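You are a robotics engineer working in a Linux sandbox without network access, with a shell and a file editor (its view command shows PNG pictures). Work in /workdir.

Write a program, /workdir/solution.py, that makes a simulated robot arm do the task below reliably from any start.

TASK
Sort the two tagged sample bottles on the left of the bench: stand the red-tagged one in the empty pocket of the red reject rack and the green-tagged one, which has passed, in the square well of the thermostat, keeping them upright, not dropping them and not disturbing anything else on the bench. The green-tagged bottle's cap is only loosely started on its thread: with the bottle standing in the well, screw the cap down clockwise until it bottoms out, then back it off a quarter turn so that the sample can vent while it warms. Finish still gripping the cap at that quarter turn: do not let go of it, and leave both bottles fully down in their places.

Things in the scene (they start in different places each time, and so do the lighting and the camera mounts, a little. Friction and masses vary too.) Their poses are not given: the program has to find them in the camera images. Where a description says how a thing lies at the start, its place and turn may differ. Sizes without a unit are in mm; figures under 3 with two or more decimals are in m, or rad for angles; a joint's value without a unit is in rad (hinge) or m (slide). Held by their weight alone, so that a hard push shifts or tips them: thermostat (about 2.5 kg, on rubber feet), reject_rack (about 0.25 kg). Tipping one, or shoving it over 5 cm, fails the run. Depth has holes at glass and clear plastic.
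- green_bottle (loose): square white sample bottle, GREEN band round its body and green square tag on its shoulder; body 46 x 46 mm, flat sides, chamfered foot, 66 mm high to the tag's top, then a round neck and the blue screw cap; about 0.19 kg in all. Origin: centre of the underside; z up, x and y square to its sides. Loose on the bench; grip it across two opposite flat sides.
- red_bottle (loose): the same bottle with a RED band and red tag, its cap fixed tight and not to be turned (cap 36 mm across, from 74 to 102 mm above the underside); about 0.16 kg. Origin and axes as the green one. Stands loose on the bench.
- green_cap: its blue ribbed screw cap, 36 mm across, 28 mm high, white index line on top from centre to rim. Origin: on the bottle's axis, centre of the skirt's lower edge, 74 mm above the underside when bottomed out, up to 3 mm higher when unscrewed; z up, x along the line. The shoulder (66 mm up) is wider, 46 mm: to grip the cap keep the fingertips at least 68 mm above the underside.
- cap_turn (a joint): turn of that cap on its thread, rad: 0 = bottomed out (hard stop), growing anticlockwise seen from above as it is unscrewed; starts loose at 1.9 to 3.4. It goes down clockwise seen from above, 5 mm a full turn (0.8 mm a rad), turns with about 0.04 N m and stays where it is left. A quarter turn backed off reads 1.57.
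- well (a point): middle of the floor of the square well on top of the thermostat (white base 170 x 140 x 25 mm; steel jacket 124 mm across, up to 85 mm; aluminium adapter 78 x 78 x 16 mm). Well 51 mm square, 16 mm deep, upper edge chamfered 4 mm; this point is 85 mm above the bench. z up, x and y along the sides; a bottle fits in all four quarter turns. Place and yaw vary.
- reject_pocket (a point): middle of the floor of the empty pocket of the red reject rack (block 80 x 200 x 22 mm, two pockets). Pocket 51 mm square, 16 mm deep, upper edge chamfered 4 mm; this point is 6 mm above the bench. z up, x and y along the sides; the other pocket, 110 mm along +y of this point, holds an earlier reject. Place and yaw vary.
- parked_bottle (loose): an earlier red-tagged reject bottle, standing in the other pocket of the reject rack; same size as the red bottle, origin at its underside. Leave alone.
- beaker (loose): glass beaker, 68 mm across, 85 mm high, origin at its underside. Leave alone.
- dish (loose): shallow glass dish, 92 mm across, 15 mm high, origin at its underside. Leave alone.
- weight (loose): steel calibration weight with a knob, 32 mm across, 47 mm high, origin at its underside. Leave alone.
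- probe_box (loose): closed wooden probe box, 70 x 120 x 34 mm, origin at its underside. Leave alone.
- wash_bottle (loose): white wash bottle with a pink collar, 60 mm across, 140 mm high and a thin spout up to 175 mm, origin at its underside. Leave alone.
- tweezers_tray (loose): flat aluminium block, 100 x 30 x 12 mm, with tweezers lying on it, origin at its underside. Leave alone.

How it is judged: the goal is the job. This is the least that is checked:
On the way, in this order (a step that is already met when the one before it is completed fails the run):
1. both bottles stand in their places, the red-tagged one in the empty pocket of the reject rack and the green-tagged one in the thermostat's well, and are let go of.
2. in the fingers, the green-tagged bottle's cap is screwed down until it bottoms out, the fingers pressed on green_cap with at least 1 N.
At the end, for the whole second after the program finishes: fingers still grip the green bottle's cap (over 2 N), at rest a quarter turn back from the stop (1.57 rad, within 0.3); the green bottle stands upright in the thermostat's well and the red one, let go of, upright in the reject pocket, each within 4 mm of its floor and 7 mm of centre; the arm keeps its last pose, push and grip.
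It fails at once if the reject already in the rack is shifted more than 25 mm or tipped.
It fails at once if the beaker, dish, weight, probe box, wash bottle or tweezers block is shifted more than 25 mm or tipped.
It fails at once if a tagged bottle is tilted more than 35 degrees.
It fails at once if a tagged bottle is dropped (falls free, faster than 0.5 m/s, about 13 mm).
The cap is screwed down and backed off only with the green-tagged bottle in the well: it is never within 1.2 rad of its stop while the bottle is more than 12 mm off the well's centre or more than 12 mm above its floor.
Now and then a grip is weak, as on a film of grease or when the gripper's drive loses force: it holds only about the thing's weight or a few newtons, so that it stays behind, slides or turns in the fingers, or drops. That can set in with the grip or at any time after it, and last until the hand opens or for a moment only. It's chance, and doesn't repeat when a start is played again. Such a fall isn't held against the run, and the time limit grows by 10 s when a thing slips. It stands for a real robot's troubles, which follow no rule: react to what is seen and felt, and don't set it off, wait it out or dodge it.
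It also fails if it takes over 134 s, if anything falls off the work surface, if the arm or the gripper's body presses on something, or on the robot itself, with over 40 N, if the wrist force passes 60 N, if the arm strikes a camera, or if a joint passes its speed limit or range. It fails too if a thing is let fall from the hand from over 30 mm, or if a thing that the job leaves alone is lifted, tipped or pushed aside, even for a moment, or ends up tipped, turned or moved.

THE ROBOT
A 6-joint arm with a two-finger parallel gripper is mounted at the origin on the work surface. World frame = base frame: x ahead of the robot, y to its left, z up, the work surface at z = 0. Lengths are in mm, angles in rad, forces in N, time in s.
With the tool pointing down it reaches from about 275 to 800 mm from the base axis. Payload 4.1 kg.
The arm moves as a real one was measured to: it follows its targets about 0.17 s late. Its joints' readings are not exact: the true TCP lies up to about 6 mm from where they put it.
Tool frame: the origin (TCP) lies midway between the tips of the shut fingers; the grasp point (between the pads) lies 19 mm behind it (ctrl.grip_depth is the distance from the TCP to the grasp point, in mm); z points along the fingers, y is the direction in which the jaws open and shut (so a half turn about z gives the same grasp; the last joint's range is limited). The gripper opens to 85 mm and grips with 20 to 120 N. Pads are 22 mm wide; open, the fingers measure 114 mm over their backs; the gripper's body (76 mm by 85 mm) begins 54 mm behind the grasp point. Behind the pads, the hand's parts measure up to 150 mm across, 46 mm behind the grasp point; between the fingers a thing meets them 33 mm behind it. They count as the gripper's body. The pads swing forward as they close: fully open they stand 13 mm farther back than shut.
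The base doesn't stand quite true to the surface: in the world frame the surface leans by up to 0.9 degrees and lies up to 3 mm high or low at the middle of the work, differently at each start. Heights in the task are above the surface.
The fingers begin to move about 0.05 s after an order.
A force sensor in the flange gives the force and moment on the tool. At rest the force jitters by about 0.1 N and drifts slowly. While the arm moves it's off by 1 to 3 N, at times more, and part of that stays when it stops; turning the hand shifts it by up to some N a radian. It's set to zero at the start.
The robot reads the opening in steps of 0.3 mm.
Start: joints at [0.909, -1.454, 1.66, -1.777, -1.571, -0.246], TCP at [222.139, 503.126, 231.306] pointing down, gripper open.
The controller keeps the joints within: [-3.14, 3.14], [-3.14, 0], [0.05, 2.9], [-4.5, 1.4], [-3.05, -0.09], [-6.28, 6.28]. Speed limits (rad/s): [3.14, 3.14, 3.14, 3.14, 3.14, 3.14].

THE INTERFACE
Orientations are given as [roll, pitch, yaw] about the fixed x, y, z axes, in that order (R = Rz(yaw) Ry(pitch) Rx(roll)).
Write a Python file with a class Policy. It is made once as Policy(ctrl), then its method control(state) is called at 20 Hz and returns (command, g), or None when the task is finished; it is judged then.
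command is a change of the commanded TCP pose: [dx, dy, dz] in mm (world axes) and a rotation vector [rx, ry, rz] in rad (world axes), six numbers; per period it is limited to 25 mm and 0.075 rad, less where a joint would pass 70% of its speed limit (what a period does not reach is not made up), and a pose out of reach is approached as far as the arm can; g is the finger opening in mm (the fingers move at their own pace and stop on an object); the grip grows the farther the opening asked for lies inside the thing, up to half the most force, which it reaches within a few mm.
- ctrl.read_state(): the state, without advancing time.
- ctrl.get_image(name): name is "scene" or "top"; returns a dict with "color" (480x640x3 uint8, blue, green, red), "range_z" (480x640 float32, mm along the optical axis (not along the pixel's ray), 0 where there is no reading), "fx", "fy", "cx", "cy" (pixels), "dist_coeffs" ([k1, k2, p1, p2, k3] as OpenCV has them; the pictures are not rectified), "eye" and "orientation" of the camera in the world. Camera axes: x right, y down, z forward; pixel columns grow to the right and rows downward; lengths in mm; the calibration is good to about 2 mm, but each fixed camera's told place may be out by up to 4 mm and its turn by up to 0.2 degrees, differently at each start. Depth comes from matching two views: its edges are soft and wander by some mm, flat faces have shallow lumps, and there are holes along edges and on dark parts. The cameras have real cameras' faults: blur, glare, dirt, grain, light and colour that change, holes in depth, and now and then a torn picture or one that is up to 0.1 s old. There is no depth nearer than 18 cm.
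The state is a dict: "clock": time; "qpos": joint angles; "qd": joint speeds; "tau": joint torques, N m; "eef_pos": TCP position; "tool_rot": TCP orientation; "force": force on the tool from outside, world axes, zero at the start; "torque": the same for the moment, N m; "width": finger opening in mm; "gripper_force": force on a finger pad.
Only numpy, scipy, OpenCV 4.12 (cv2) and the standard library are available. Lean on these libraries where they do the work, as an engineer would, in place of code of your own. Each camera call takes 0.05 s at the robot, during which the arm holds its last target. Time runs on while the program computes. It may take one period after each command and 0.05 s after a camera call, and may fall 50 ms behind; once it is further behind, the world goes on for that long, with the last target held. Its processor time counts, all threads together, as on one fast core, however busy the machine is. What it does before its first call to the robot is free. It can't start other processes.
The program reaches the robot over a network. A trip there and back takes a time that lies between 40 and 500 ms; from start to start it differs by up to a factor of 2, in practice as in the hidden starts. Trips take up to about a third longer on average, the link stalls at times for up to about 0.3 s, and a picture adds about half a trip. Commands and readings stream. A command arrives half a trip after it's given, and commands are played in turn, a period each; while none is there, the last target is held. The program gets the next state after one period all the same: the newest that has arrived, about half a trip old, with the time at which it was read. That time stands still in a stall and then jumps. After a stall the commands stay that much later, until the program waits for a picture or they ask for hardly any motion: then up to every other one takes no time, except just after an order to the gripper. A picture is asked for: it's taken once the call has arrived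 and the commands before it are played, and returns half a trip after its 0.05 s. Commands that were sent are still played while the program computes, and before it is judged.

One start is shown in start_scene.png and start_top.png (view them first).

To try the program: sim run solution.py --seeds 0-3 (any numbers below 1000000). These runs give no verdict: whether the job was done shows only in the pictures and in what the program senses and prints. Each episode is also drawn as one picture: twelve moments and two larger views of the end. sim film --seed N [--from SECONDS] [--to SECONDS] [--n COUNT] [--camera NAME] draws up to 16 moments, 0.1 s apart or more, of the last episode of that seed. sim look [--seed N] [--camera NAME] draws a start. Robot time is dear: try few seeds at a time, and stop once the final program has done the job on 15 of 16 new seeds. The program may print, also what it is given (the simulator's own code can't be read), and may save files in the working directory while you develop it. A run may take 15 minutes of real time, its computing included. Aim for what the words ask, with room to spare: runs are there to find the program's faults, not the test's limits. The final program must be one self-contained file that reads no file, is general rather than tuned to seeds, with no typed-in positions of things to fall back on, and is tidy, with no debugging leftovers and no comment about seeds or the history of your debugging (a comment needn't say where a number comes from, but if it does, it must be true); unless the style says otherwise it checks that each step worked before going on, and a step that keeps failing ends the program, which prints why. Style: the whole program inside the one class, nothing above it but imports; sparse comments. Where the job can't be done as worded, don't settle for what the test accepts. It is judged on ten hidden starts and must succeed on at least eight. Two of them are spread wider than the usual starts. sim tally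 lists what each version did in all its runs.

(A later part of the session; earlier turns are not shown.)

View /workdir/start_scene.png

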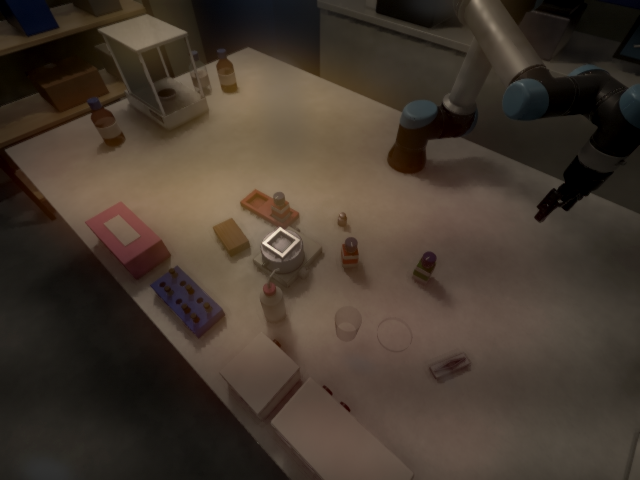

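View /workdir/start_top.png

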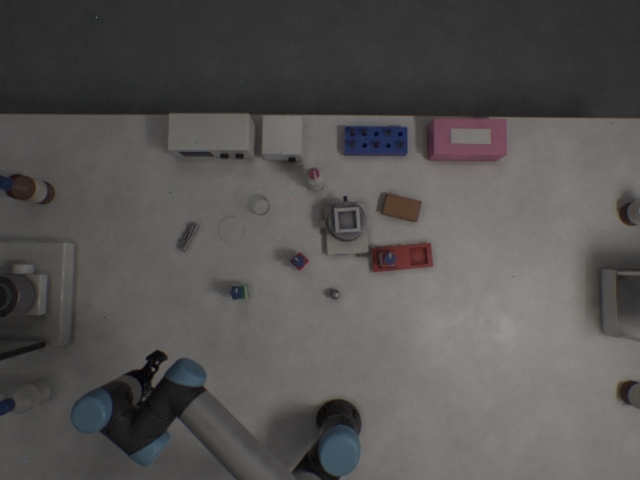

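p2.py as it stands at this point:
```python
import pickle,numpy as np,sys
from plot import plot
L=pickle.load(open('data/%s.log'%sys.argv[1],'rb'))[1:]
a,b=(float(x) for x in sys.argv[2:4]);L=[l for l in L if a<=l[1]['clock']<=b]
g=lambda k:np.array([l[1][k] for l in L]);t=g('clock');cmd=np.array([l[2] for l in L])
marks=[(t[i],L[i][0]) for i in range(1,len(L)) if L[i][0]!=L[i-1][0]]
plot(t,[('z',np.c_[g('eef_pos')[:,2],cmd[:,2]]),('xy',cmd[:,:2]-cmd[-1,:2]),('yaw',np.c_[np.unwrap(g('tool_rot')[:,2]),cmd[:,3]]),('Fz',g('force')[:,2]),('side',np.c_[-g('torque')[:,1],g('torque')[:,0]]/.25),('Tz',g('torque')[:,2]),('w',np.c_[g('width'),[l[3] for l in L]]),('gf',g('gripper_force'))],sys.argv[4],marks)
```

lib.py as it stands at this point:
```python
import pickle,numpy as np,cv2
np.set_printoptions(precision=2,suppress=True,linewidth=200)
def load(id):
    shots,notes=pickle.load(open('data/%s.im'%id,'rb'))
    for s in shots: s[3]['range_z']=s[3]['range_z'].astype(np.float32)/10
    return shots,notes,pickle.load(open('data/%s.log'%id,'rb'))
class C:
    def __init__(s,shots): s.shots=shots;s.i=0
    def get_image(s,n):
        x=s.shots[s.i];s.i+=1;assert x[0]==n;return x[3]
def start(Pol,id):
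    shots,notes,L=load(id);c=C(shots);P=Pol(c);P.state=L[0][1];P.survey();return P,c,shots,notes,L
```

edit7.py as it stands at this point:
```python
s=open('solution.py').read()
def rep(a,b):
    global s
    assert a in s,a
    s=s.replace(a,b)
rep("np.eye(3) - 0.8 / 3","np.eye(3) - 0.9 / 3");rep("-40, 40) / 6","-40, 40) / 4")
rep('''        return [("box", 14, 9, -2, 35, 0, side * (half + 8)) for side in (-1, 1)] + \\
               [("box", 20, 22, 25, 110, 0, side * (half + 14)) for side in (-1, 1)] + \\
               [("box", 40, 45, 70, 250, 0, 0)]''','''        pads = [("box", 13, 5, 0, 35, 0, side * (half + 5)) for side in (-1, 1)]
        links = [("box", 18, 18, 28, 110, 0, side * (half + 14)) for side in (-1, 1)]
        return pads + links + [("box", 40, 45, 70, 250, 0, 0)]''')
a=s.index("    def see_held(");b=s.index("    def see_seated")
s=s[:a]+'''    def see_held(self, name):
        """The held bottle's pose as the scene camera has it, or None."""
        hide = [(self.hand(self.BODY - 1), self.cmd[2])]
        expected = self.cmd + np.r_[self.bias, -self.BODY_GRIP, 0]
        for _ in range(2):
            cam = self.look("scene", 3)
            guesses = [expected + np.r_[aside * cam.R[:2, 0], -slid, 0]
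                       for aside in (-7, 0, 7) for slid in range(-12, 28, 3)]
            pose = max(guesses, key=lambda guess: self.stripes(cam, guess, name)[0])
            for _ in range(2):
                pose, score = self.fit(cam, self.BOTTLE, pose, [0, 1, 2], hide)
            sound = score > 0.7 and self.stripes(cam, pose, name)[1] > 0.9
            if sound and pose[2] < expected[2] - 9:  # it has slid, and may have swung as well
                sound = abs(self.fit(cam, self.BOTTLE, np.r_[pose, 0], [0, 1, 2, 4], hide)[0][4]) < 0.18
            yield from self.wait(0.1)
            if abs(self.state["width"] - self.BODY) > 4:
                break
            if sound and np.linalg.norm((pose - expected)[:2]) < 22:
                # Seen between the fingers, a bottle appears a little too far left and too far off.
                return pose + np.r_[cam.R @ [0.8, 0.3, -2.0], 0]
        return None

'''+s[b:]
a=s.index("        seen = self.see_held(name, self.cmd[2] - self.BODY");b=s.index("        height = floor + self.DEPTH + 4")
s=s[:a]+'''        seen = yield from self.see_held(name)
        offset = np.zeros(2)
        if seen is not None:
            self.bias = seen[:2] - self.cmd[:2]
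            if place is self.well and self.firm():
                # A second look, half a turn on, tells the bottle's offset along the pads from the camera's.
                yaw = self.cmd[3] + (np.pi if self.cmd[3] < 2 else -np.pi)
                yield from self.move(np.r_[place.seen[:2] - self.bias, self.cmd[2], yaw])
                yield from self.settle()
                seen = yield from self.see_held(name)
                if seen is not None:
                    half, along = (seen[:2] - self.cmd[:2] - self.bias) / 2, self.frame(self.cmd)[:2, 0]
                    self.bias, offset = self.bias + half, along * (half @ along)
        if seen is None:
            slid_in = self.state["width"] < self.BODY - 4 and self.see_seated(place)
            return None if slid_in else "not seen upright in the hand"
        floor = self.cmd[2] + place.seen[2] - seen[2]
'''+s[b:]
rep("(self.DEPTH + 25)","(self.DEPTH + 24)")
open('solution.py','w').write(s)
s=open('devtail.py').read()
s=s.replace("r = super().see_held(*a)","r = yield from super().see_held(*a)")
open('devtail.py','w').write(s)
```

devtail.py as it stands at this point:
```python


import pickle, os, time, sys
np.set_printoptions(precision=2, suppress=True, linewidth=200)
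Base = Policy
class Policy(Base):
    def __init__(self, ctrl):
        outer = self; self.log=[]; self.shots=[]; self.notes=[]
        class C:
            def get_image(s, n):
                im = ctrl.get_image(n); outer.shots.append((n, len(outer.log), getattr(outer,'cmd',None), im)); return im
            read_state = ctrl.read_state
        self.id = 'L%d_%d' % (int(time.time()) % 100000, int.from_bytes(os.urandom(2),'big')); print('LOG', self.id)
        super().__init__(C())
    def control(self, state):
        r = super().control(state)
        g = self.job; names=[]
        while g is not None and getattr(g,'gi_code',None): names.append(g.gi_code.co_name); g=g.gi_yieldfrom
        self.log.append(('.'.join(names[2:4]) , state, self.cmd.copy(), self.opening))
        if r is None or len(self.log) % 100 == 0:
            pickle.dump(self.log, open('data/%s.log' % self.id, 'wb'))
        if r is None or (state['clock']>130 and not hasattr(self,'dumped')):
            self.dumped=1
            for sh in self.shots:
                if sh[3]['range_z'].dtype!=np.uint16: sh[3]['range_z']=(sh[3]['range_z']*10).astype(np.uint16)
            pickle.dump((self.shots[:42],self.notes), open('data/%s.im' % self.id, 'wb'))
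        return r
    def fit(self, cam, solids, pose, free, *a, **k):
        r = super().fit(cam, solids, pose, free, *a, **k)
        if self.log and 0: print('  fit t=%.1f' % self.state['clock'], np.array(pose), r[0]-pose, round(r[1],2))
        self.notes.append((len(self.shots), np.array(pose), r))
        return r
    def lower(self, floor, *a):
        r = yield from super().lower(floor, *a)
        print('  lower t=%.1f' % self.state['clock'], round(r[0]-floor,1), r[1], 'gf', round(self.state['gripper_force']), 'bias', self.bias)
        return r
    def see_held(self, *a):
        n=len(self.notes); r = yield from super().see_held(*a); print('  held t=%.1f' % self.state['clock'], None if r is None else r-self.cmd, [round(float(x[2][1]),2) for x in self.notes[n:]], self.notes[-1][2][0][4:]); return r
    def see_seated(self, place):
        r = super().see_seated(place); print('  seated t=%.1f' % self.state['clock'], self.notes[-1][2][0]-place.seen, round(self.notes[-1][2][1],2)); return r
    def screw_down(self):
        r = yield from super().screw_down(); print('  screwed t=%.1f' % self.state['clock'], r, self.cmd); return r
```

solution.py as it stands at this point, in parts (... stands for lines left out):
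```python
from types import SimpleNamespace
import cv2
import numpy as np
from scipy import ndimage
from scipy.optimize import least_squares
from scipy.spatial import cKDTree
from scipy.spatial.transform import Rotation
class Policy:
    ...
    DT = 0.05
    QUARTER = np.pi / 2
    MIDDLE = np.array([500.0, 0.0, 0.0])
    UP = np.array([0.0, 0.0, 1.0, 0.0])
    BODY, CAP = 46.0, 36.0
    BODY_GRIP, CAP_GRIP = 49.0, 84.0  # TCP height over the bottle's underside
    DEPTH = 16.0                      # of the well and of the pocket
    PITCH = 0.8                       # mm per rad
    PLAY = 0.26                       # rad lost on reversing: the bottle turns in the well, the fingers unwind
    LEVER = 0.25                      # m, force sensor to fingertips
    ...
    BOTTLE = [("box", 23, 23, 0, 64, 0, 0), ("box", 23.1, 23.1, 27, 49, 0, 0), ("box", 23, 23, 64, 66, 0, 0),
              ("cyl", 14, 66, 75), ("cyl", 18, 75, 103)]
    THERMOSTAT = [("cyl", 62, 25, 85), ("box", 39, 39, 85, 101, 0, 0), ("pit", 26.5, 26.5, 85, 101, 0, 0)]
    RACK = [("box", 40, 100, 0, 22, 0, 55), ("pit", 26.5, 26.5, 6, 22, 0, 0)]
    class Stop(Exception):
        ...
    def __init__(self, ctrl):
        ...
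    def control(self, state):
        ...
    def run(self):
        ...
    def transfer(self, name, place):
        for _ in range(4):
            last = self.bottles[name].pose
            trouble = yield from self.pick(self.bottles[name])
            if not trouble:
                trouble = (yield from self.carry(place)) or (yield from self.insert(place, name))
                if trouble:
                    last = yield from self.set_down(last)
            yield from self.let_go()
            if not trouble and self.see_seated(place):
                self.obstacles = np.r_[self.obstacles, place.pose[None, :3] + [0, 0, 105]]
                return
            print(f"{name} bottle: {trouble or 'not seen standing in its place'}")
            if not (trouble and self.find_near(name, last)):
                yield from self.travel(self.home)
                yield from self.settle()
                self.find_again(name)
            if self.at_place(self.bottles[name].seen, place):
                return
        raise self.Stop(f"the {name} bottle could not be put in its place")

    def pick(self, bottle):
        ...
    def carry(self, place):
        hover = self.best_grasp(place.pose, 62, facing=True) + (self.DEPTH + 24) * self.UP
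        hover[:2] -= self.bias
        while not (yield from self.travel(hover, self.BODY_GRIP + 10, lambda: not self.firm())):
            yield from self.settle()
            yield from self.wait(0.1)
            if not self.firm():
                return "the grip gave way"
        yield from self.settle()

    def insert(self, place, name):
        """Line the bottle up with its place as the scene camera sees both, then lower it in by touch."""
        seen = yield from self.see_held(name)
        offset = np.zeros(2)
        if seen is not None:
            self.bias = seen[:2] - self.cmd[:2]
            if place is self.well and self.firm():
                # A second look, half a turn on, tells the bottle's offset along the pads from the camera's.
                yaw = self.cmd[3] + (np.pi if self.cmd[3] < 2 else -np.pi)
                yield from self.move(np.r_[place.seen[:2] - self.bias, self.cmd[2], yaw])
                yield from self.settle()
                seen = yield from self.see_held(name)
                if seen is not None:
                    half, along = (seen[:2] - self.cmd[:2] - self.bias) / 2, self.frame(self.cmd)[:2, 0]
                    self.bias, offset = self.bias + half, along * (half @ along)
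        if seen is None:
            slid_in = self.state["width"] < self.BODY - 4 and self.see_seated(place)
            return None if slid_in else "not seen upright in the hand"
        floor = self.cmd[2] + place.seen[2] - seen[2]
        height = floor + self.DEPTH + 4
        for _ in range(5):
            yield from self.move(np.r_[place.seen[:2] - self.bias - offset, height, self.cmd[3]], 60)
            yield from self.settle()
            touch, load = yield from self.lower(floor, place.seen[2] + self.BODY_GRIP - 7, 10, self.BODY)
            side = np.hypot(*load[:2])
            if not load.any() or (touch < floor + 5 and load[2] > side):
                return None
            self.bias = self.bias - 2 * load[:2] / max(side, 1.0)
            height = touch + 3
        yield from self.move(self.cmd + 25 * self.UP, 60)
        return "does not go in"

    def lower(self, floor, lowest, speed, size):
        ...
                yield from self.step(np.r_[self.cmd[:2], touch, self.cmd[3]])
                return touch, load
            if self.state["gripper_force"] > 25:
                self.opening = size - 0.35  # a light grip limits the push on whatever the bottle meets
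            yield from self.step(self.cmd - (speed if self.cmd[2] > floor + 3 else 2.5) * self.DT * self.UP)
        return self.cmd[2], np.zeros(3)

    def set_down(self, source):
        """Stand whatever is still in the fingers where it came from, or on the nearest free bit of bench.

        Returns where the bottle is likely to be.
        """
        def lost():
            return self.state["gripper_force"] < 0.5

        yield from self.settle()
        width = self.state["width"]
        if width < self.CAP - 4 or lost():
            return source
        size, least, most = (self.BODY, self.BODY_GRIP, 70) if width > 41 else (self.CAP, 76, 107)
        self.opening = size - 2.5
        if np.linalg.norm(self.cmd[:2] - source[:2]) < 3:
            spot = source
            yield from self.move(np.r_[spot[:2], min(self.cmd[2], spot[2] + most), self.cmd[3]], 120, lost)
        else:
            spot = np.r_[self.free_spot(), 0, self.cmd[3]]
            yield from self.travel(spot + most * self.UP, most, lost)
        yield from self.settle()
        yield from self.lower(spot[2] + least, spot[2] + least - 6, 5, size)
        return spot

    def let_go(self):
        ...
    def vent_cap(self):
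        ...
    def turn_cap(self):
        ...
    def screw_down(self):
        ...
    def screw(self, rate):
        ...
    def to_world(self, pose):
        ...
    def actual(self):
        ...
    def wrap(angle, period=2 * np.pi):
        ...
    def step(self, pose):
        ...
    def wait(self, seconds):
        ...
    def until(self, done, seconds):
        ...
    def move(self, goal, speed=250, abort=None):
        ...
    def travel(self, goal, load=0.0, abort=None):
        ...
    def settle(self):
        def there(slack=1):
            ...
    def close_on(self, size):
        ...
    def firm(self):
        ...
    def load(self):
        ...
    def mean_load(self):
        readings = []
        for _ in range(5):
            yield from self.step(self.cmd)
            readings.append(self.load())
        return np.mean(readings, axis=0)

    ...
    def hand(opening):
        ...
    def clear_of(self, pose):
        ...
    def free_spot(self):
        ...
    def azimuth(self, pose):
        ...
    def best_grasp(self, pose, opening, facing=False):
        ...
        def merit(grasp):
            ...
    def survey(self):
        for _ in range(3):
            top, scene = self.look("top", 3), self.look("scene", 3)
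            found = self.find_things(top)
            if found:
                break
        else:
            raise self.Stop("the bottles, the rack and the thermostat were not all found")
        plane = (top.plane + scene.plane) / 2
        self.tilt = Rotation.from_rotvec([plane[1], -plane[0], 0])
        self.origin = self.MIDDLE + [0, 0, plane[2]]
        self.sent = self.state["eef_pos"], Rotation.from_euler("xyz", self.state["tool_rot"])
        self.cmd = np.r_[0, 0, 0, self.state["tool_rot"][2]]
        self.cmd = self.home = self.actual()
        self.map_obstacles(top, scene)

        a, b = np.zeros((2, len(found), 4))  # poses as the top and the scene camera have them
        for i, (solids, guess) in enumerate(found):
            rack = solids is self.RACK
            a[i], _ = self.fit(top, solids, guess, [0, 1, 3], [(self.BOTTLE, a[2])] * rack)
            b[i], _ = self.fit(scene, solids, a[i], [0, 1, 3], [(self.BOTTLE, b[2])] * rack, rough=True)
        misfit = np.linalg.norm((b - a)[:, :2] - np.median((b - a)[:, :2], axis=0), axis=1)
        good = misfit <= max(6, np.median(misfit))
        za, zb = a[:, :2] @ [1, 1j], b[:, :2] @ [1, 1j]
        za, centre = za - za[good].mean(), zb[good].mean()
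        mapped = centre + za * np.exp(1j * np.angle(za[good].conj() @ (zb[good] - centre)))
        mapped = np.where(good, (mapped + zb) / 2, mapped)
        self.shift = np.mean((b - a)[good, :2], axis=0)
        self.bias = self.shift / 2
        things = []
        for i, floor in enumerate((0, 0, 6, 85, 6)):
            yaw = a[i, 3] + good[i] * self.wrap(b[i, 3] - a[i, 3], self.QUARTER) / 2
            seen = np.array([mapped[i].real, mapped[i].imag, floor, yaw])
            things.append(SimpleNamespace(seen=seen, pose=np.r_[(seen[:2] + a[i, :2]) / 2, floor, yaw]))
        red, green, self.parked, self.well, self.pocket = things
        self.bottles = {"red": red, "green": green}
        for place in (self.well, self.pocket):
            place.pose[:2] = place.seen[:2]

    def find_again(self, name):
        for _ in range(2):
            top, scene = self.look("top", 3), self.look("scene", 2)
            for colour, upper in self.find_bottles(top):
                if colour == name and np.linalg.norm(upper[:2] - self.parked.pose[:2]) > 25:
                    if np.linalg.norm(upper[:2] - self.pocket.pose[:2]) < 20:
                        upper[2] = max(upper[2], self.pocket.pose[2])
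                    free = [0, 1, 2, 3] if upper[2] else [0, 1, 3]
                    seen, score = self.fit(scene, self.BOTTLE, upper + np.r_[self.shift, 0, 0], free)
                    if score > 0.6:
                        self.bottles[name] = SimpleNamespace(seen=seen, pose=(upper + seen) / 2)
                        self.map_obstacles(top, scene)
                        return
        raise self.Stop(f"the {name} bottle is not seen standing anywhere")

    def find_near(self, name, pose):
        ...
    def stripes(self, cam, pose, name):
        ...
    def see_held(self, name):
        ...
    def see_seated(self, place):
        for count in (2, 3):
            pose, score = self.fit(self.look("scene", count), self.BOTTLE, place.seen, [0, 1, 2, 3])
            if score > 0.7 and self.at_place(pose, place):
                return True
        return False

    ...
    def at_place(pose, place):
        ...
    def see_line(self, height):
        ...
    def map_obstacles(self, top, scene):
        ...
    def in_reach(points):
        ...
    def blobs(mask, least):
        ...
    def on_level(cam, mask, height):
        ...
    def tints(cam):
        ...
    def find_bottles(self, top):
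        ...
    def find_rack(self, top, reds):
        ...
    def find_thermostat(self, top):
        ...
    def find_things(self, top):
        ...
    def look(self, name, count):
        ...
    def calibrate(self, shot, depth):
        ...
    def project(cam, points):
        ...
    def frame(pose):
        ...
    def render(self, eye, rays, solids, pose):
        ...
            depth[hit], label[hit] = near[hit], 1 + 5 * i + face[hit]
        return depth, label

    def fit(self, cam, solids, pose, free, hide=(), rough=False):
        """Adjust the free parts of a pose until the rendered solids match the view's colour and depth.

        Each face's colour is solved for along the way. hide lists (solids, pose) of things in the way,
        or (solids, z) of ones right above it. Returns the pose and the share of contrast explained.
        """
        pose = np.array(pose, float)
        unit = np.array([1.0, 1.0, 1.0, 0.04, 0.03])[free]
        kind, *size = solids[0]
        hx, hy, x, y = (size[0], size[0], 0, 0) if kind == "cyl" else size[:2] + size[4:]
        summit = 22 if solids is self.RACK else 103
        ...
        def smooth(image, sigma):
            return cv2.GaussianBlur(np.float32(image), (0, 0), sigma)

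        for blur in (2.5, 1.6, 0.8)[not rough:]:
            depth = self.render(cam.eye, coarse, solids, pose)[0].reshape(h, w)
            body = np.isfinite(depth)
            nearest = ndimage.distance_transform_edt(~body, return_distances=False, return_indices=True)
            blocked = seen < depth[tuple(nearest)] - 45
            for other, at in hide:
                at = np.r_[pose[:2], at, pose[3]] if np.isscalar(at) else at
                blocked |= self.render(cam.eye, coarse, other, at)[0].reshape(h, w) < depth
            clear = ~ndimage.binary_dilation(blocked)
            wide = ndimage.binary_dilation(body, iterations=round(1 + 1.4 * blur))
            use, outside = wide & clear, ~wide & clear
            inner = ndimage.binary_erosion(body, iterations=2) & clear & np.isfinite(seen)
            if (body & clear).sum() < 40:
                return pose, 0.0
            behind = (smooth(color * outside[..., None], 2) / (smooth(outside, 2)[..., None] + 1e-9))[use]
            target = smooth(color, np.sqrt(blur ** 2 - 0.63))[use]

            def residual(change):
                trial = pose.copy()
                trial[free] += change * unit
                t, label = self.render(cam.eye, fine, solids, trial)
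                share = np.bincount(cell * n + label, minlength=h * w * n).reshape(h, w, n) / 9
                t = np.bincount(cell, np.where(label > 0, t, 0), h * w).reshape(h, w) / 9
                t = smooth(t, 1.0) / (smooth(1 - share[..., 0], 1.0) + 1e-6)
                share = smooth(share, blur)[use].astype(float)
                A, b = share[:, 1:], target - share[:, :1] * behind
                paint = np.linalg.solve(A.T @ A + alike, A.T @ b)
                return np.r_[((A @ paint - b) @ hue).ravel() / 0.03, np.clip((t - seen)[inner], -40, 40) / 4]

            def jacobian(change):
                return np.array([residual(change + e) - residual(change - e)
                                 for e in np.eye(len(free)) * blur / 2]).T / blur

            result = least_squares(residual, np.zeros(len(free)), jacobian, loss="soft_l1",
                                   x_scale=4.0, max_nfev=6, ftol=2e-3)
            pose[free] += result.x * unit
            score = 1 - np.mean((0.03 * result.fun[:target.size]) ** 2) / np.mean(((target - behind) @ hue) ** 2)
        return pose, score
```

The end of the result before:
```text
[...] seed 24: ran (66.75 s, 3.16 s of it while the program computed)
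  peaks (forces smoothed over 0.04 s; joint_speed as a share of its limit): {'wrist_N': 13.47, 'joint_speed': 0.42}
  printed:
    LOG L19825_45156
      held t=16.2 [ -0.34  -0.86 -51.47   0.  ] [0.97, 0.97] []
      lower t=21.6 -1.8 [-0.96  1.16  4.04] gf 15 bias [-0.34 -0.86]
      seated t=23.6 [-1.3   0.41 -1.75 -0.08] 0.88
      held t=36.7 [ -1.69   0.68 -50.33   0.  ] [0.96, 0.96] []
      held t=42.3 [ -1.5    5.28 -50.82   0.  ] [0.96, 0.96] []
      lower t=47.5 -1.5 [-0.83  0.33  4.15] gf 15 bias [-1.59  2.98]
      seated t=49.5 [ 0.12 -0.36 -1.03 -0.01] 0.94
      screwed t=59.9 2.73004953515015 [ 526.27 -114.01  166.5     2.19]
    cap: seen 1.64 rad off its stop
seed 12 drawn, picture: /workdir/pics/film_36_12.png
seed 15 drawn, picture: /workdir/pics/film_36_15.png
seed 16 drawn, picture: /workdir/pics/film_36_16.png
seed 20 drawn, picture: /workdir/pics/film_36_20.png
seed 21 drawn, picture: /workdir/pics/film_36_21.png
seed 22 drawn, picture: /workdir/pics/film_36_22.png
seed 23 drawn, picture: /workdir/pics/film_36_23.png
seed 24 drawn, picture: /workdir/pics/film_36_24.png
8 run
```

```bash
cd /workdir; export OMP_NUM_THREADS=1 OPENBLAS_NUM_THREADS=1; python3 p2.py L19793_7969 17 33 a.png; python3 p2.py L19707_12425 8 26 b.png; cat > t17.py <<'E'
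from lib import *
from solution import Policy
P,c,shots,notes,L=start(Policy,'L19793_7969');print(P.pocket,P.parked,P.shift)
for n,g,(p,s) in notes[:18]: print(n,g,p,round(s,2))
def crop(cam,at,polys):
    u,v=P.project(cam,at)[0].astype(int);u-=45;v-=40
    im=cv2.resize((np.clip(cam.color[v:v+80,u:u+90]*.8,0,1)**.7*255).astype(np.uint8),None,fx=6,fy=6,interpolation=cv2.INTER_CUBIC)
    for p,z,h in polys:
        pts=np.array([[-h,-h,z],[h,-h,z],[h,h,z],[-h,h,z]])@P.frame(p).T+p[:3]
        cv2.polylines(im,[np.int32((P.project(cam,pts)-[u,v]+.5)*6)],True,(0,255,255),1)
    return im
pk=P.pocket.seen;row=[crop(P.cams['top'],pk[:3]+[0,40,20],[(pk-np.r_[P.shift,0,0],16,29.5)]),crop(P.cams['scene'],pk[:3]+[0,0,40],[(pk,16,29.5)])]
c.i=6;p=[p for n,g,(p,s) in notes if n==9][-1];row.append(crop(P.look('scene',3),pk[:3]+[0,0,40],[(pk,16,29.5),(p,0,23),(p,66,23)]))
cv2.imwrite('c.png',np.hstack(row))
E
python3 t17.py; sim tally | tail -3
```

View /workdir/a.png

View /workdir/b.png

View /workdir/c.png

```text
namespace(seen=array([ 429.9 , -251.31,    6.  ,    6.21]), pose=array([ 429.9 , -251.31,    6.  ,    6.21])) namespace(seen=array([ 436.76, -141.42,    6.  ,    6.18]), pose=array([ 437.45, -143.81,    6.  ,    6.18])) [-1.22  4.33]
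6 [444.95 364.67   0.    -0.67] [442.6  367.99   0.    -0.67] 0.93
6 [ 439.89 -145.92    0.     -0.18] [ 438.69 -146.22    0.     -0.18] 0.95
6 [377.83 271.65   0.     0.63] [376.78 274.     0.     0.7 ] 0.93
6 [376.78 274.     0.     0.7 ] [376.78 274.     0.     0.7 ] 0.93
6 [376.78 274.     0.     0.7 ] [375.97 278.45   0.     0.71] 0.96
6 [442.6  367.99   0.    -0.67] [442.5  368.04   0.    -0.65] 0.93
6 [442.5  368.04   0.    -0.65] [441.39 371.09   0.    -0.71] 0.94
6 [ 438.69 -146.22    6.      6.27] [ 438.04 -146.13    6.      6.26] 0.96
6 [ 438.04 -146.13    6.      6.26] [ 436.72 -141.14    6.      6.09] 0.9
6 [694.94 -66.98   0.     0.52] [696.3  -67.4    0.     0.48] 0.91
6 [696.3  -67.4    0.     0.48] [694.77 -62.53   0.     0.45] 0.86
6 [ 440.68 -253.45    0.      6.27] [ 438.17 -256.06    0.      6.27] 0.83
6 [ 438.17 -256.06    0.      6.27] [ 420.09 -249.18    0.      6.12] 0.98
9 [ 432.13 -246.59   40.      1.56] [ 433.37 -246.2    43.31    1.56] 0.94
9 [ 433.37 -246.2    43.31    1.56] [ 433.77 -245.69   43.82    1.56] 0.94
11 [ 543.36 -268.08    0.      1.56] [ 538.82 -260.47    0.      1.54] 0.96
14 [ 432.13 -246.59   49.      1.56] [ 429.06 -252.26   45.03    1.56] 0.95
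14 [ 429.06 -252.26   45.03    1.56] [ 429.06 -252.26   45.03    1.56] 0.95
version 9, dev_cap.py: 1 runs, on seeds 19; peak wrist force 20 N, highest fall 0 mm, largest shift of a thing to be left alone 0 mm
version 10, dev.py: 8 runs, on seeds 12,15-16,20-24; peak wrist force 60 N, highest fall 0 mm, largest shift of a thing to be left alone 3 mm
The program as it stands hasn't run.
```

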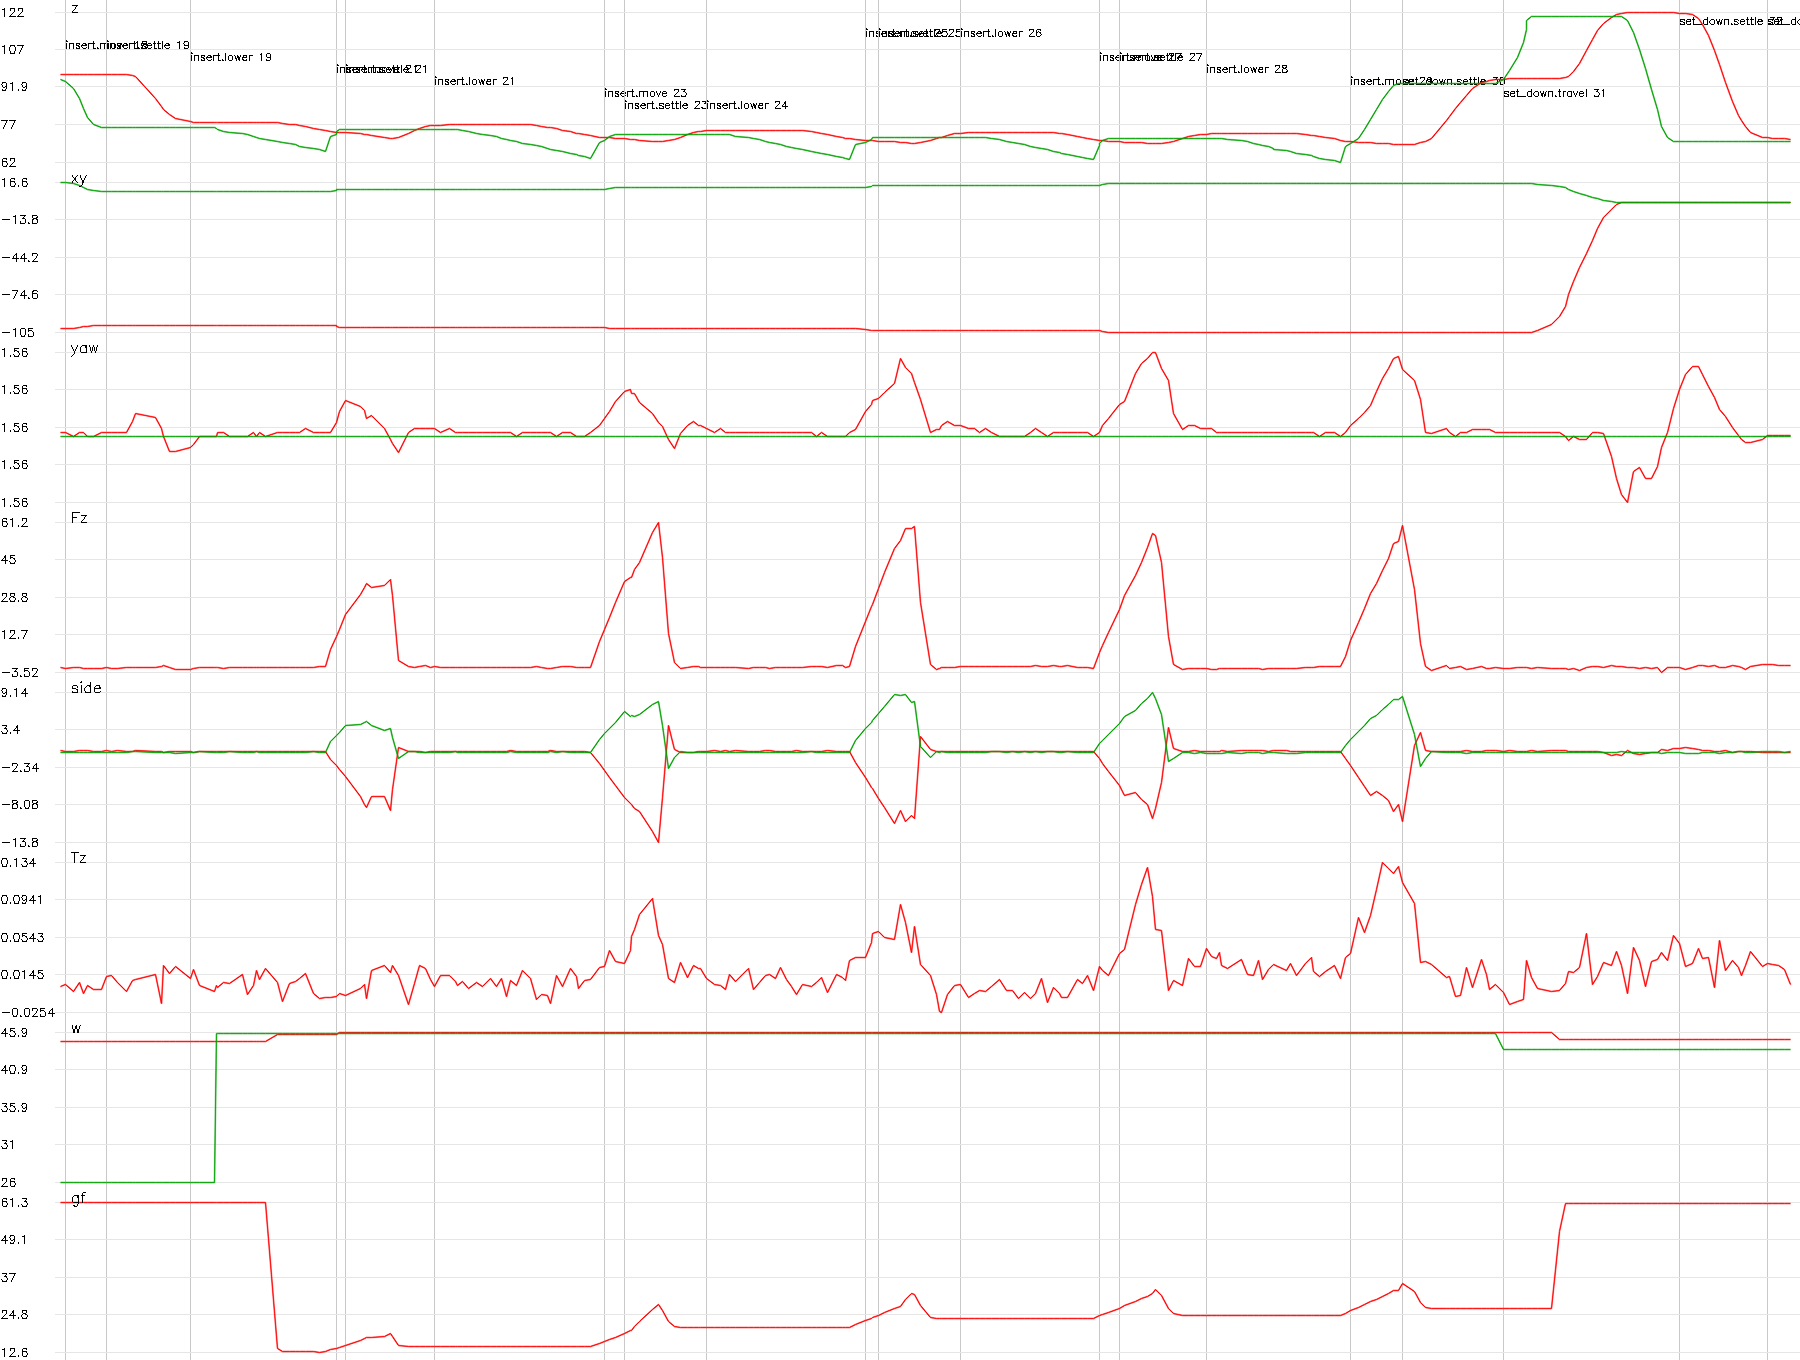

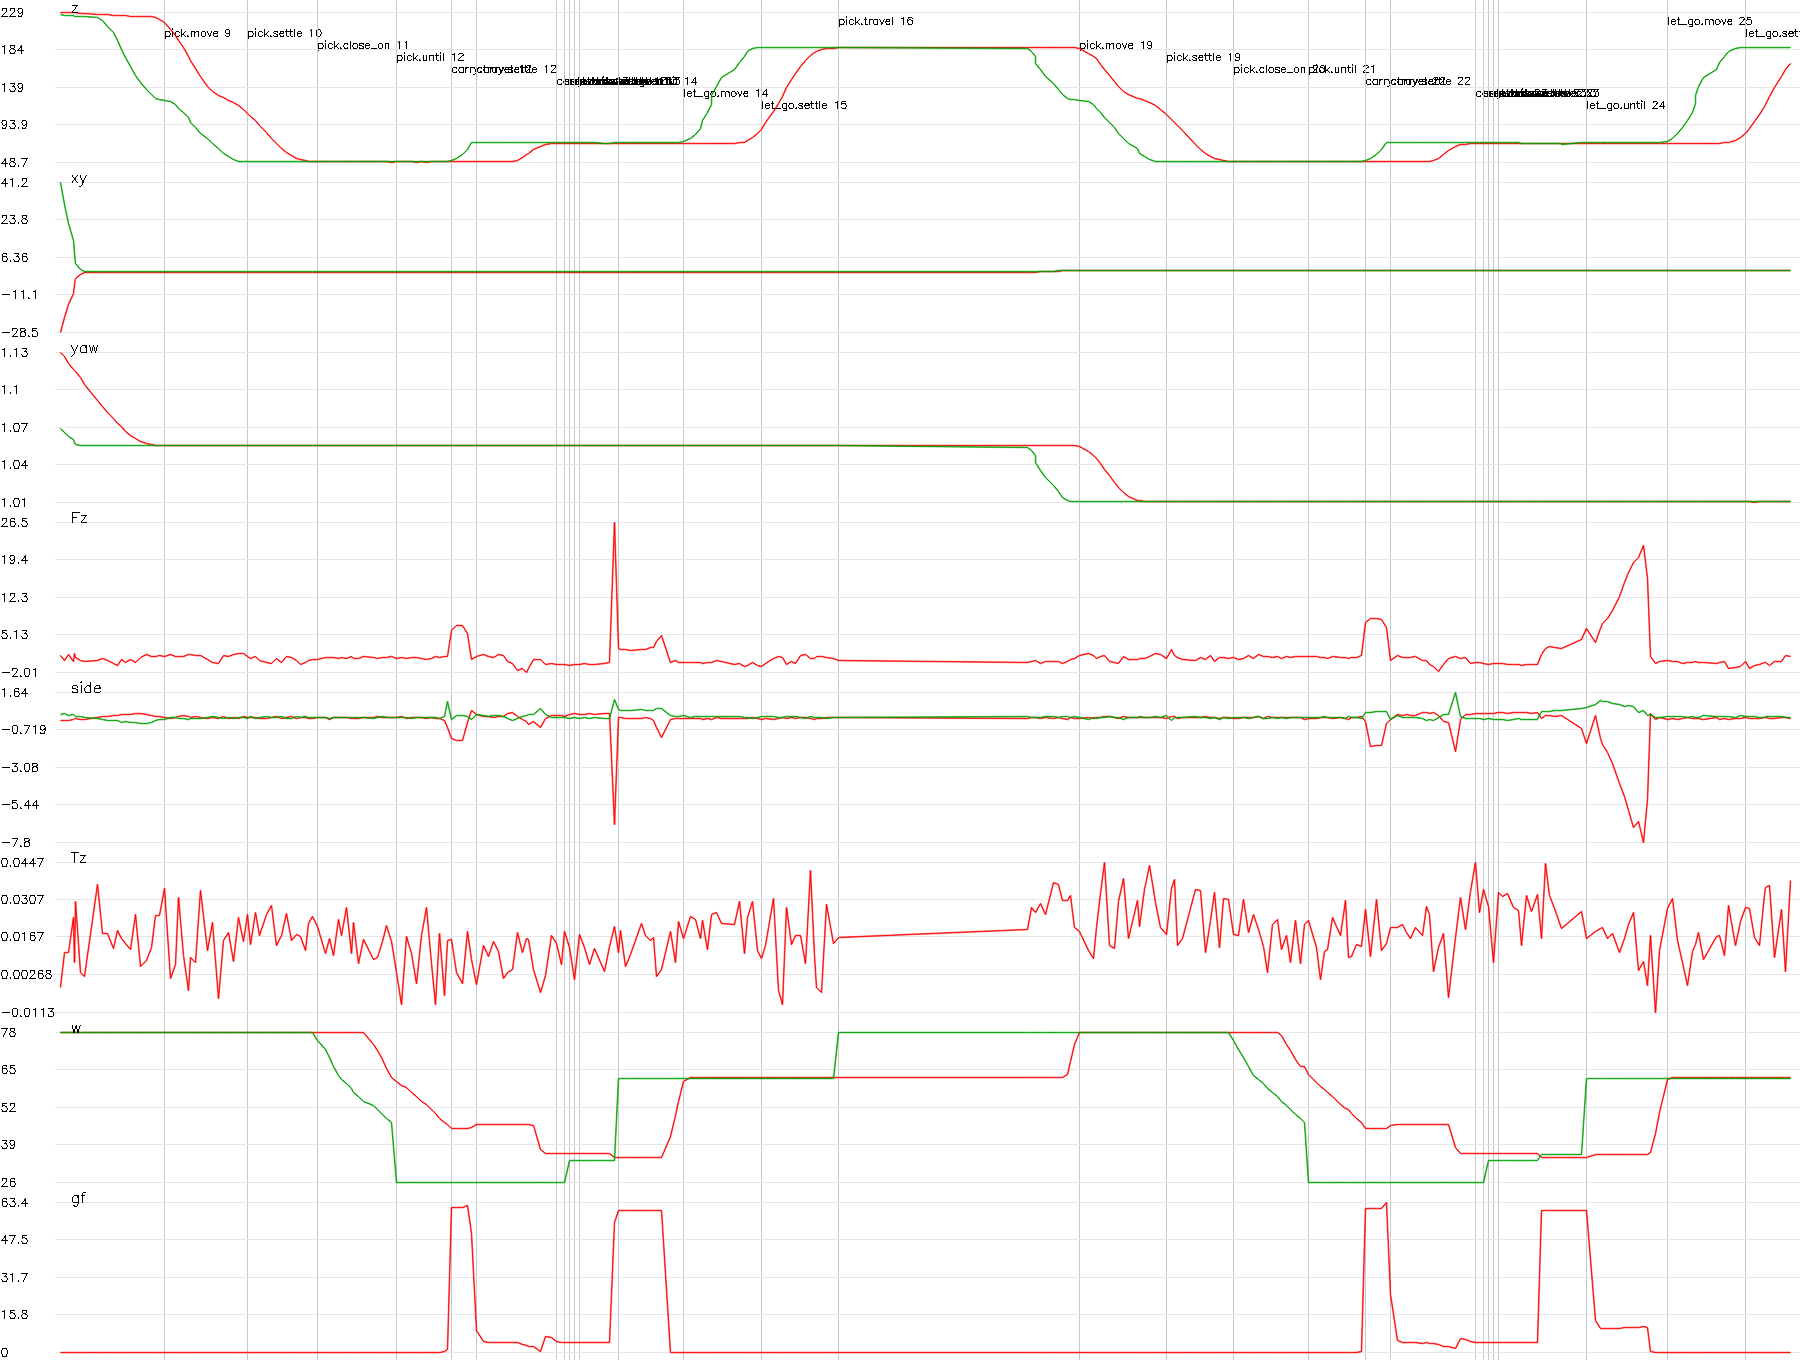

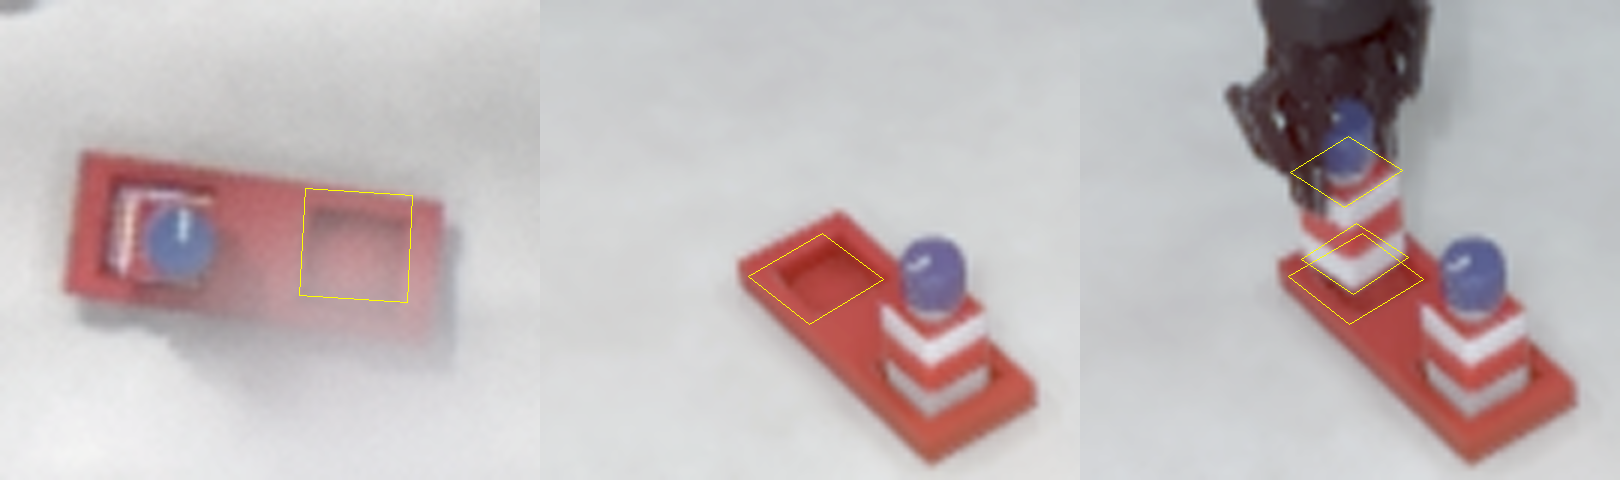

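```bash
cd /workdir; cat > edit8.py <<'E'
s=open('solution.py').read()
def rep(a,b):
    global s
    assert a in s,a
    s=s.replace(a,b)
a=s.index("        a, b = np.zeros((2, len(found), 4))");b=s.index("    def find_again")
s=s[:a]+'''        a, b = np.zeros((2, len(found), 4))  # poses as the top and the scene camera have them
        scores = np.zeros((2, len(found)))
        for i, (solids, guess) in enumerate(found):
            rack = solids is self.RACK
            a[i], scores[0, i] = self.fit(top, solids, guess, [0, 1, 3], [(self.BOTTLE, a[2])] * rack)
            start = a[i] + np.r_[np.median((b - a)[:i, :2], axis=0) if i else [0, 0], 0, 0]
            b[i], scores[1, i] = self.fit(scene, solids, start, [0, 1, 3], [(self.BOTTLE, b[2])] * rack, rough=True)
        if scores.max(0).min() < 0.6:
            raise self.Stop("one of the things is not seen clearly by either camera")

        # Lay the top camera's findings onto the scene camera's, then trust each as far as it fits its picture.
        doubt = (1.02 - scores) ** 2
        za, zb = a[:, :2] @ [1, 1j], b[:, :2] @ [1, 1j]
        misfit = np.linalg.norm((b - a)[:, :2] - np.median((b - a)[:, :2], axis=0), axis=1)
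        weight = 1 / (doubt.sum(0) + 0.02) / (1 + (misfit / 4) ** 4)
        ca, cb = np.average(za, weights=weight), np.average(zb, weights=weight)
        mapped = cb + (za - ca) * np.exp(1j * np.angle((za - ca).conj() @ (weight * (zb - cb))))
        share = doubt[0] / doubt.sum(0)
        share = np.where(abs(zb - mapped) > 5, share.round(), share)
        xy = mapped + share * (zb - mapped)
        yaw = a[:, 3] + share * self.wrap(b[:, 3] - a[:, 3], self.QUARTER)
        self.shift = np.array([(cb - ca).real, (cb - ca).imag])
        self.bias = self.shift / 2
        red, green, self.parked, self.well, self.pocket = (
            SimpleNamespace(seen=seen, pose=seen - np.r_[self.bias, 0, 0])
            for seen in np.c_[xy.real, xy.imag, [0, 0, 6, 85, 6], yaw])
        self.bottles = {"red": red, "green": green}

'''+s[b:]
rep("        hover[:2] -= self.bias\n","        hover[:2] = place.seen[:2] - self.bias\n")
rep('''            score = 1 - np.mean((0.03 * result.fun[:target.size]) ** 2) / np.mean(((target - behind) @ hue) ** 2)
''','''            color_error, depth_error = np.split(result.fun, [target.size])
            score = 1 - np.mean((0.03 * color_error) ** 2) / np.mean(((target - behind) @ hue) ** 2)
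            if depth_error.size > 10 and np.median(abs(depth_error)) > 2.5:
                score = 0.0
''')
rep("Returns the pose and the share of contrast explained.","Returns the pose and the share of contrast explained,\n        which is 0 if the depth disagrees.")
rep("if score > 0.7 and self.at_place","if score > 0.5 and self.at_place")
rep("        for _ in range(4):\n            last","        for _ in range(5):\n            last")
a=s.index("        height = floor + self.DEPTH + 4");b=s.index("    def set_down")
s=s[:a]+'''        return (yield from self.feel_in(place, offset, floor))

    def feel_in(self, place, offset, floor):
        """Lower the bottle, moving off a chamfer the way it pushes and searching round about from a flat rim."""
        def speed(z):
            return 7 if floor + 3 < z < floor + 12.5 else 2.8

        search = [np.array(step) for step in ((6, 0), (-12, 0), (6, 6), (0, -12))]
        for _ in range(8):
            aim = place.seen[:2] - self.bias - offset
            yield from self.move(np.r_[aim, floor + self.DEPTH + 3.5, self.cmd[3]], 60)
            yield from self.settle()
            load = yield from self.lower(place.seen[2] + self.BODY_GRIP - 7, speed, self.BODY)
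            # Pressed straight up, the arm also springs outward, and friction answers that.
            side = load[:2] + 0.27 * load[2] * aim / np.linalg.norm(aim)
            pushed = np.linalg.norm(side) > 0.4 + 0.25 * load[2]
            if not load.any() or (self.cmd[2] < floor + 5 and load[2] > np.linalg.norm(side)):
                return None
            if pushed:
                self.bias = self.bias - 2.2 * side / np.linalg.norm(side)
            elif search:
                self.bias = self.bias - self.frame(self.cmd)[:2, :2] @ search.pop(0)
            else:
                break
            yield from self.move(np.r_[self.cmd[:2], floor + self.DEPTH + 3.5, self.cmd[3]], 60)
        yield from self.move(self.cmd + 25 * self.UP, 60)
        return "does not go in"

    def lower(self, lowest, speed, size):
        """Go down until something is felt and stop there; return the load, which is zero if nothing was."""
        rest = yield from self.mean_load()
        while self.cmd[2] > lowest and self.state["gripper_force"] > 0.5:
            load = self.load() - rest
            if load[2] > 4 or np.hypot(*load[:2]) > 2:
                yield from self.step(np.r_[self.cmd[:2], self.actual()[2], self.cmd[3]])
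                return load
            if self.state["gripper_force"] > 25:
                self.opening = size - 0.35  # a light grip softens the push on whatever the bottle meets
            yield from self.step(self.cmd - speed(self.cmd[2]) * self.DT * self.UP)
        return np.zeros(3)

'''+s[b:]
rep("self.lower(spot[2] + least, spot[2] + least - 6, 5, size)","self.lower(spot[2] + least, lambda z: 3.5, size)")
rep("(self.BODY, self.BODY_GRIP, 70) if width > 41 else (self.CAP, 76, 107)","(self.BODY, 43, 70) if width > 41 else (self.CAP, 70, 107)")
open('solution.py','w').write(s)
s=open('devtail.py').read()
s=s.replace("round(r[0]-floor,1), r[1]","round(self.cmd[2]-getattr(self,'fl',0),1), r")
s+='''    def feel_in(self, place, offset, floor):
        self.fl=floor
        return (yield from super().feel_in(place, offset, floor))
'''
open('devtail.py','w').write(s)
E
python3 edit8.py; export OMP_NUM_THREADS=1 OPENBLAS_NUM_THREADS=1; cat > t18.py <<'E'
from lib import *
import glob,sys
src=open('solution.py').read().replace("        xy = mapped + share","        print(scores.ravel(),abs(zb-mapped).round(1),share.round(1),self.wrap(b[:,3]-a[:,3],np.pi/2))\n        xy = mapped + share").replace("            if depth_error.size","            self.de=np.median(abs(depth_error))\n            if depth_error.size")
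exec(src)
for f in sorted(glob.glob('data/L1[89]*.im'))[int(sys.argv[1])::4]:
    P,c,shots,notes,L=start(Policy,f[5:-3]);o=[]
    for pl in(P.pocket,P.well):
        p,s=P.fit(P.cams['scene'],P.BOTTLE,pl.seen,[0,1,2,3]);o+=[s,P.de]
    c.i=len(shots)-2
    if shots[-2][0]=='scene':
      cam=P.look('scene',2)
      for pl in(P.pocket,P.well):
        p,s=P.fit(cam,P.BOTTLE,pl.seen,[0,1,2,3]);o+=[s,P.de]
    print('    ',f,'repeat' if shots[6][2] is None else '','empty/filled',np.array(o),P.pocket.seen)
E
for i in 0 1 2 3; do python3 t18.py $i > o$i & done; wait; cat o0 o1 o2 o3
```

```text
[0.92 0.95 0.95 0.92 0.96 0.96 0.95 0.86 0.88 0.96] [0.8 1.2 0.5 0.4 0.4] [0.7 0.5 0.2 0.3 0.5] [-0.06 -0.11 -0.02  0.02 -0.01]
     data/L18054_10045.im  empty/filled [0.   4.55 0.   8.89 0.94 0.62 0.9  0.55] [ 363.43 -392.57    6.      6.14]
[0.94 0.94 0.96 0.89 0.97 0.95 0.93 0.83 0.91 0.97] [4.2 0.4 1.1 1.4 1.6] [0.6 0.5 0.1 0.6 0.5] [ 0.03  0.15 -0.05  0.01 -0.01]
     data/L18148_16323.im  empty/filled [0.   8.4  0.   8.15 0.83 0.59 0.87 0.35] [ 481.41 -423.64    6.      6.21]
[0.94 0.93 0.94 0.89 0.97 0.93 0.95 0.78 0.91 0.98] [1.1 1.2 0.9 0.9 0.8] [0.4 0.7 0.1 0.6 0.6] [ 0.01  0.04 -0.02 -0.    0.01]
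     data/L18888_52298.im  empty/filled [0.   4.57 0.   4.57 0.79 0.6  0.91 0.33] [ 409.01 -348.21    6.      6.3 ]
[0.94 0.93 0.93 0.83 0.97 0.93 0.94 0.8  0.93 0.96] [0.8 1.3 0.5 1.  0.1] [0.5 0.6 0.1 0.8 0.4] [-0.05  0.01 -0.11 -0.03 -0.  ]
     data/L19707_63076.im  empty/filled [0.   4.19 0.   3.43 0.81 0.7  0.88 0.43] [ 406.59 -439.83    6.      0.14]
[0.9  0.9  0.96 0.87 0.98 0.96 0.95 0.87 0.93 0.98] [1.1 1.4 0.5 2.2 0.3] [0.8 0.7 0.1 0.7 0.5] [ 0.02 -0.03  0.03  0.01  0.  ]
     data/L19825_45156.im  empty/filled [ 0.    6.68  0.   10.    0.88  0.57  0.93  0.46] [ 536.02 -424.65    6.      6.12]
[0.93 0.93 0.97 0.88 0.98 0.94 0.95 0.88 0.93 0.97] [0.3 0.6 1.2 0.7 0.3] [0.5 0.6 0.1 0.7 0.4] [-0.02 -0.01 -0.05  0.03 -0.  ]
     data/L18054_19966.im  empty/filled [ 0.    5.04  0.   10.    0.84  0.45  0.89  0.5 ] [ 575.65 -264.68    6.      0.14]
[0.94 0.93 0.93 0.83 0.97 0.93 0.94 0.8  0.93 0.96] [0.8 1.3 0.5 1.  0.1] [0.5 0.6 0.1 0.8 0.4] [-0.05  0.01 -0.11 -0.03 -0.  ]
     data/L18547_41266.im  empty/filled [0.   4.19 0.   3.43 0.82 0.6  0.   4.14] [ 406.59 -439.83    6.      0.14]
[0.92 0.94 0.94 0.88 0.96 0.95 0.93 0.86 0.88 0.97] [0.8 0.7 0.9 1.  0.2] [0.7 0.5 0.2 0.5 0.6] [ 0.02  0.03 -0.01 -0.01  0.  ]
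     data/L19707_12425.im  empty/filled [0.   3.97 0.   3.25 0.87 0.54 0.88 0.37] [ 413.05 -369.49    6.      0.2 ]
[0.93 0.94 0.97 0.87 0.98 0.96 0.96 0.91 0.95 0.98] [1.3 1.4 1.2 0.6 1.2] [0.7 0.7 0.2 0.8 0.5] [ 0.01 -0.04 -0.03 -0.03  0.  ]
     data/L19787_27540.im  empty/filled [ 0.    7.21  0.   10.    0.89  0.63  0.94  0.42] [ 452.59 -412.11    6.      6.12]
[0.92 0.92 0.97 0.86 0.98 0.96 0.94 0.9  0.95 0.99] [0.4 1.2 0.9 1.3 0.5] [0.7 0.6 0.2 0.8 0.6] [-0.   -0.04 -0.02 -0.   -0.01]
     data/L18055_28488.im  empty/filled [ 0.    4.47  0.   10.    0.68  0.85  0.9   0.43] [ 373.25 -336.66    6.      6.08]
[0.93 0.95 0.91 0.86 0.93 0.94 0.95 0.81 0.93 0.98] [0.3 0.8 0.3 1.4 3.9] [0.6 0.5 0.2 0.8 0.8] [ 0.   -0.09 -0.05  0.01  0.02]
     data/L18721_37822.im repeat empty/filled [0.   3.97 0.   7.09 0.82 0.64 0.88 0.44] [ 420.39 -462.48    6.      0.04]
[0.92 0.94 0.97 0.88 0.97 0.95 0.95 0.88 0.92 0.96] [0.3 0.1 0.5 0.3 0.3] [0.7 0.6 0.1 0.7 0.4] [ 0.02 -0.02  0.   -0.01 -0.  ]
     data/L19707_48519.im  empty/filled [0.   4.63 0.   3.4  0.   3.4  0.89 0.39] [ 467.92 -310.4     6.      6.12]
[0.93 0.93 0.96 0.91 0.87 0.96 0.94 0.89 0.86 0.98] [0.2 1.4 1.1 0.6 9.8] [0.7 0.6 0.2 0.3 1. ] [ 0.01 -0.06 -0.13 -0.03 -0.08]
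     data/L19793_7969.im  empty/filled [ 0.    5.23  0.   10.    0.81  0.54  0.91  0.37] [ 420.37 -249.16    6.      6.13]
[0.92 0.92 0.97 0.85 0.96 0.93 0.93 0.81 0.79 0.98] [0.1 1.4 0.7 1.6 1. ] [0.6 0.5 0.1 0.4 0.6] [ 0.11 -0.07  0.03  0.03  0.02]
     data/L18138_46729.im  empty/filled [0.   4.44 0.   6.5  0.84 1.79 0.85 0.41] [ 494.47 -310.93    6.      0.09]
[0.91 0.95 0.97 0.91 0.97 0.95 0.94 0.86 0.9  0.97] [0.9 1.4 0.8 0.5 0.2] [0.7 0.5 0.1 0.5 0.4] [-0.03  0.06 -0.03 -0.04 -0.01]
     data/L18820_33854.im  empty/filled [ 0.    5.12  0.   10.    0.82  0.67  0.87  0.4 ] [ 580.51 -404.2     6.      0.04]
[0.94 0.94 0.96 0.89 0.97 0.95 0.93 0.83 0.91 0.97] [4.4 0.4 1.8 1.5 1.4] [0.6 0.5 0.1 0.6 0.5] [ 0.02  0.15 -0.11  0.01 -0.01]
     data/L19707_60533.im  empty/filled [ 0.    8.93  0.   10.    0.85  0.47  0.86  0.44] [ 481.5  -423.61    6.      6.21]
[0.91 0.93 0.95 0.92 0.91 0.95 0.94 0.83 0.93 0.98] [1.4 0.5 1.3 0.4 2.5] [0.7 0.5 0.1 0.6 0.9] [0.03 0.01 0.02 0.   0.  ]
     data/L19796_26581.im  empty/filled [0.   4.   0.   7.14 0.   7.14 0.85 0.4 ] [ 452.5  -376.96    6.      6.17]
```

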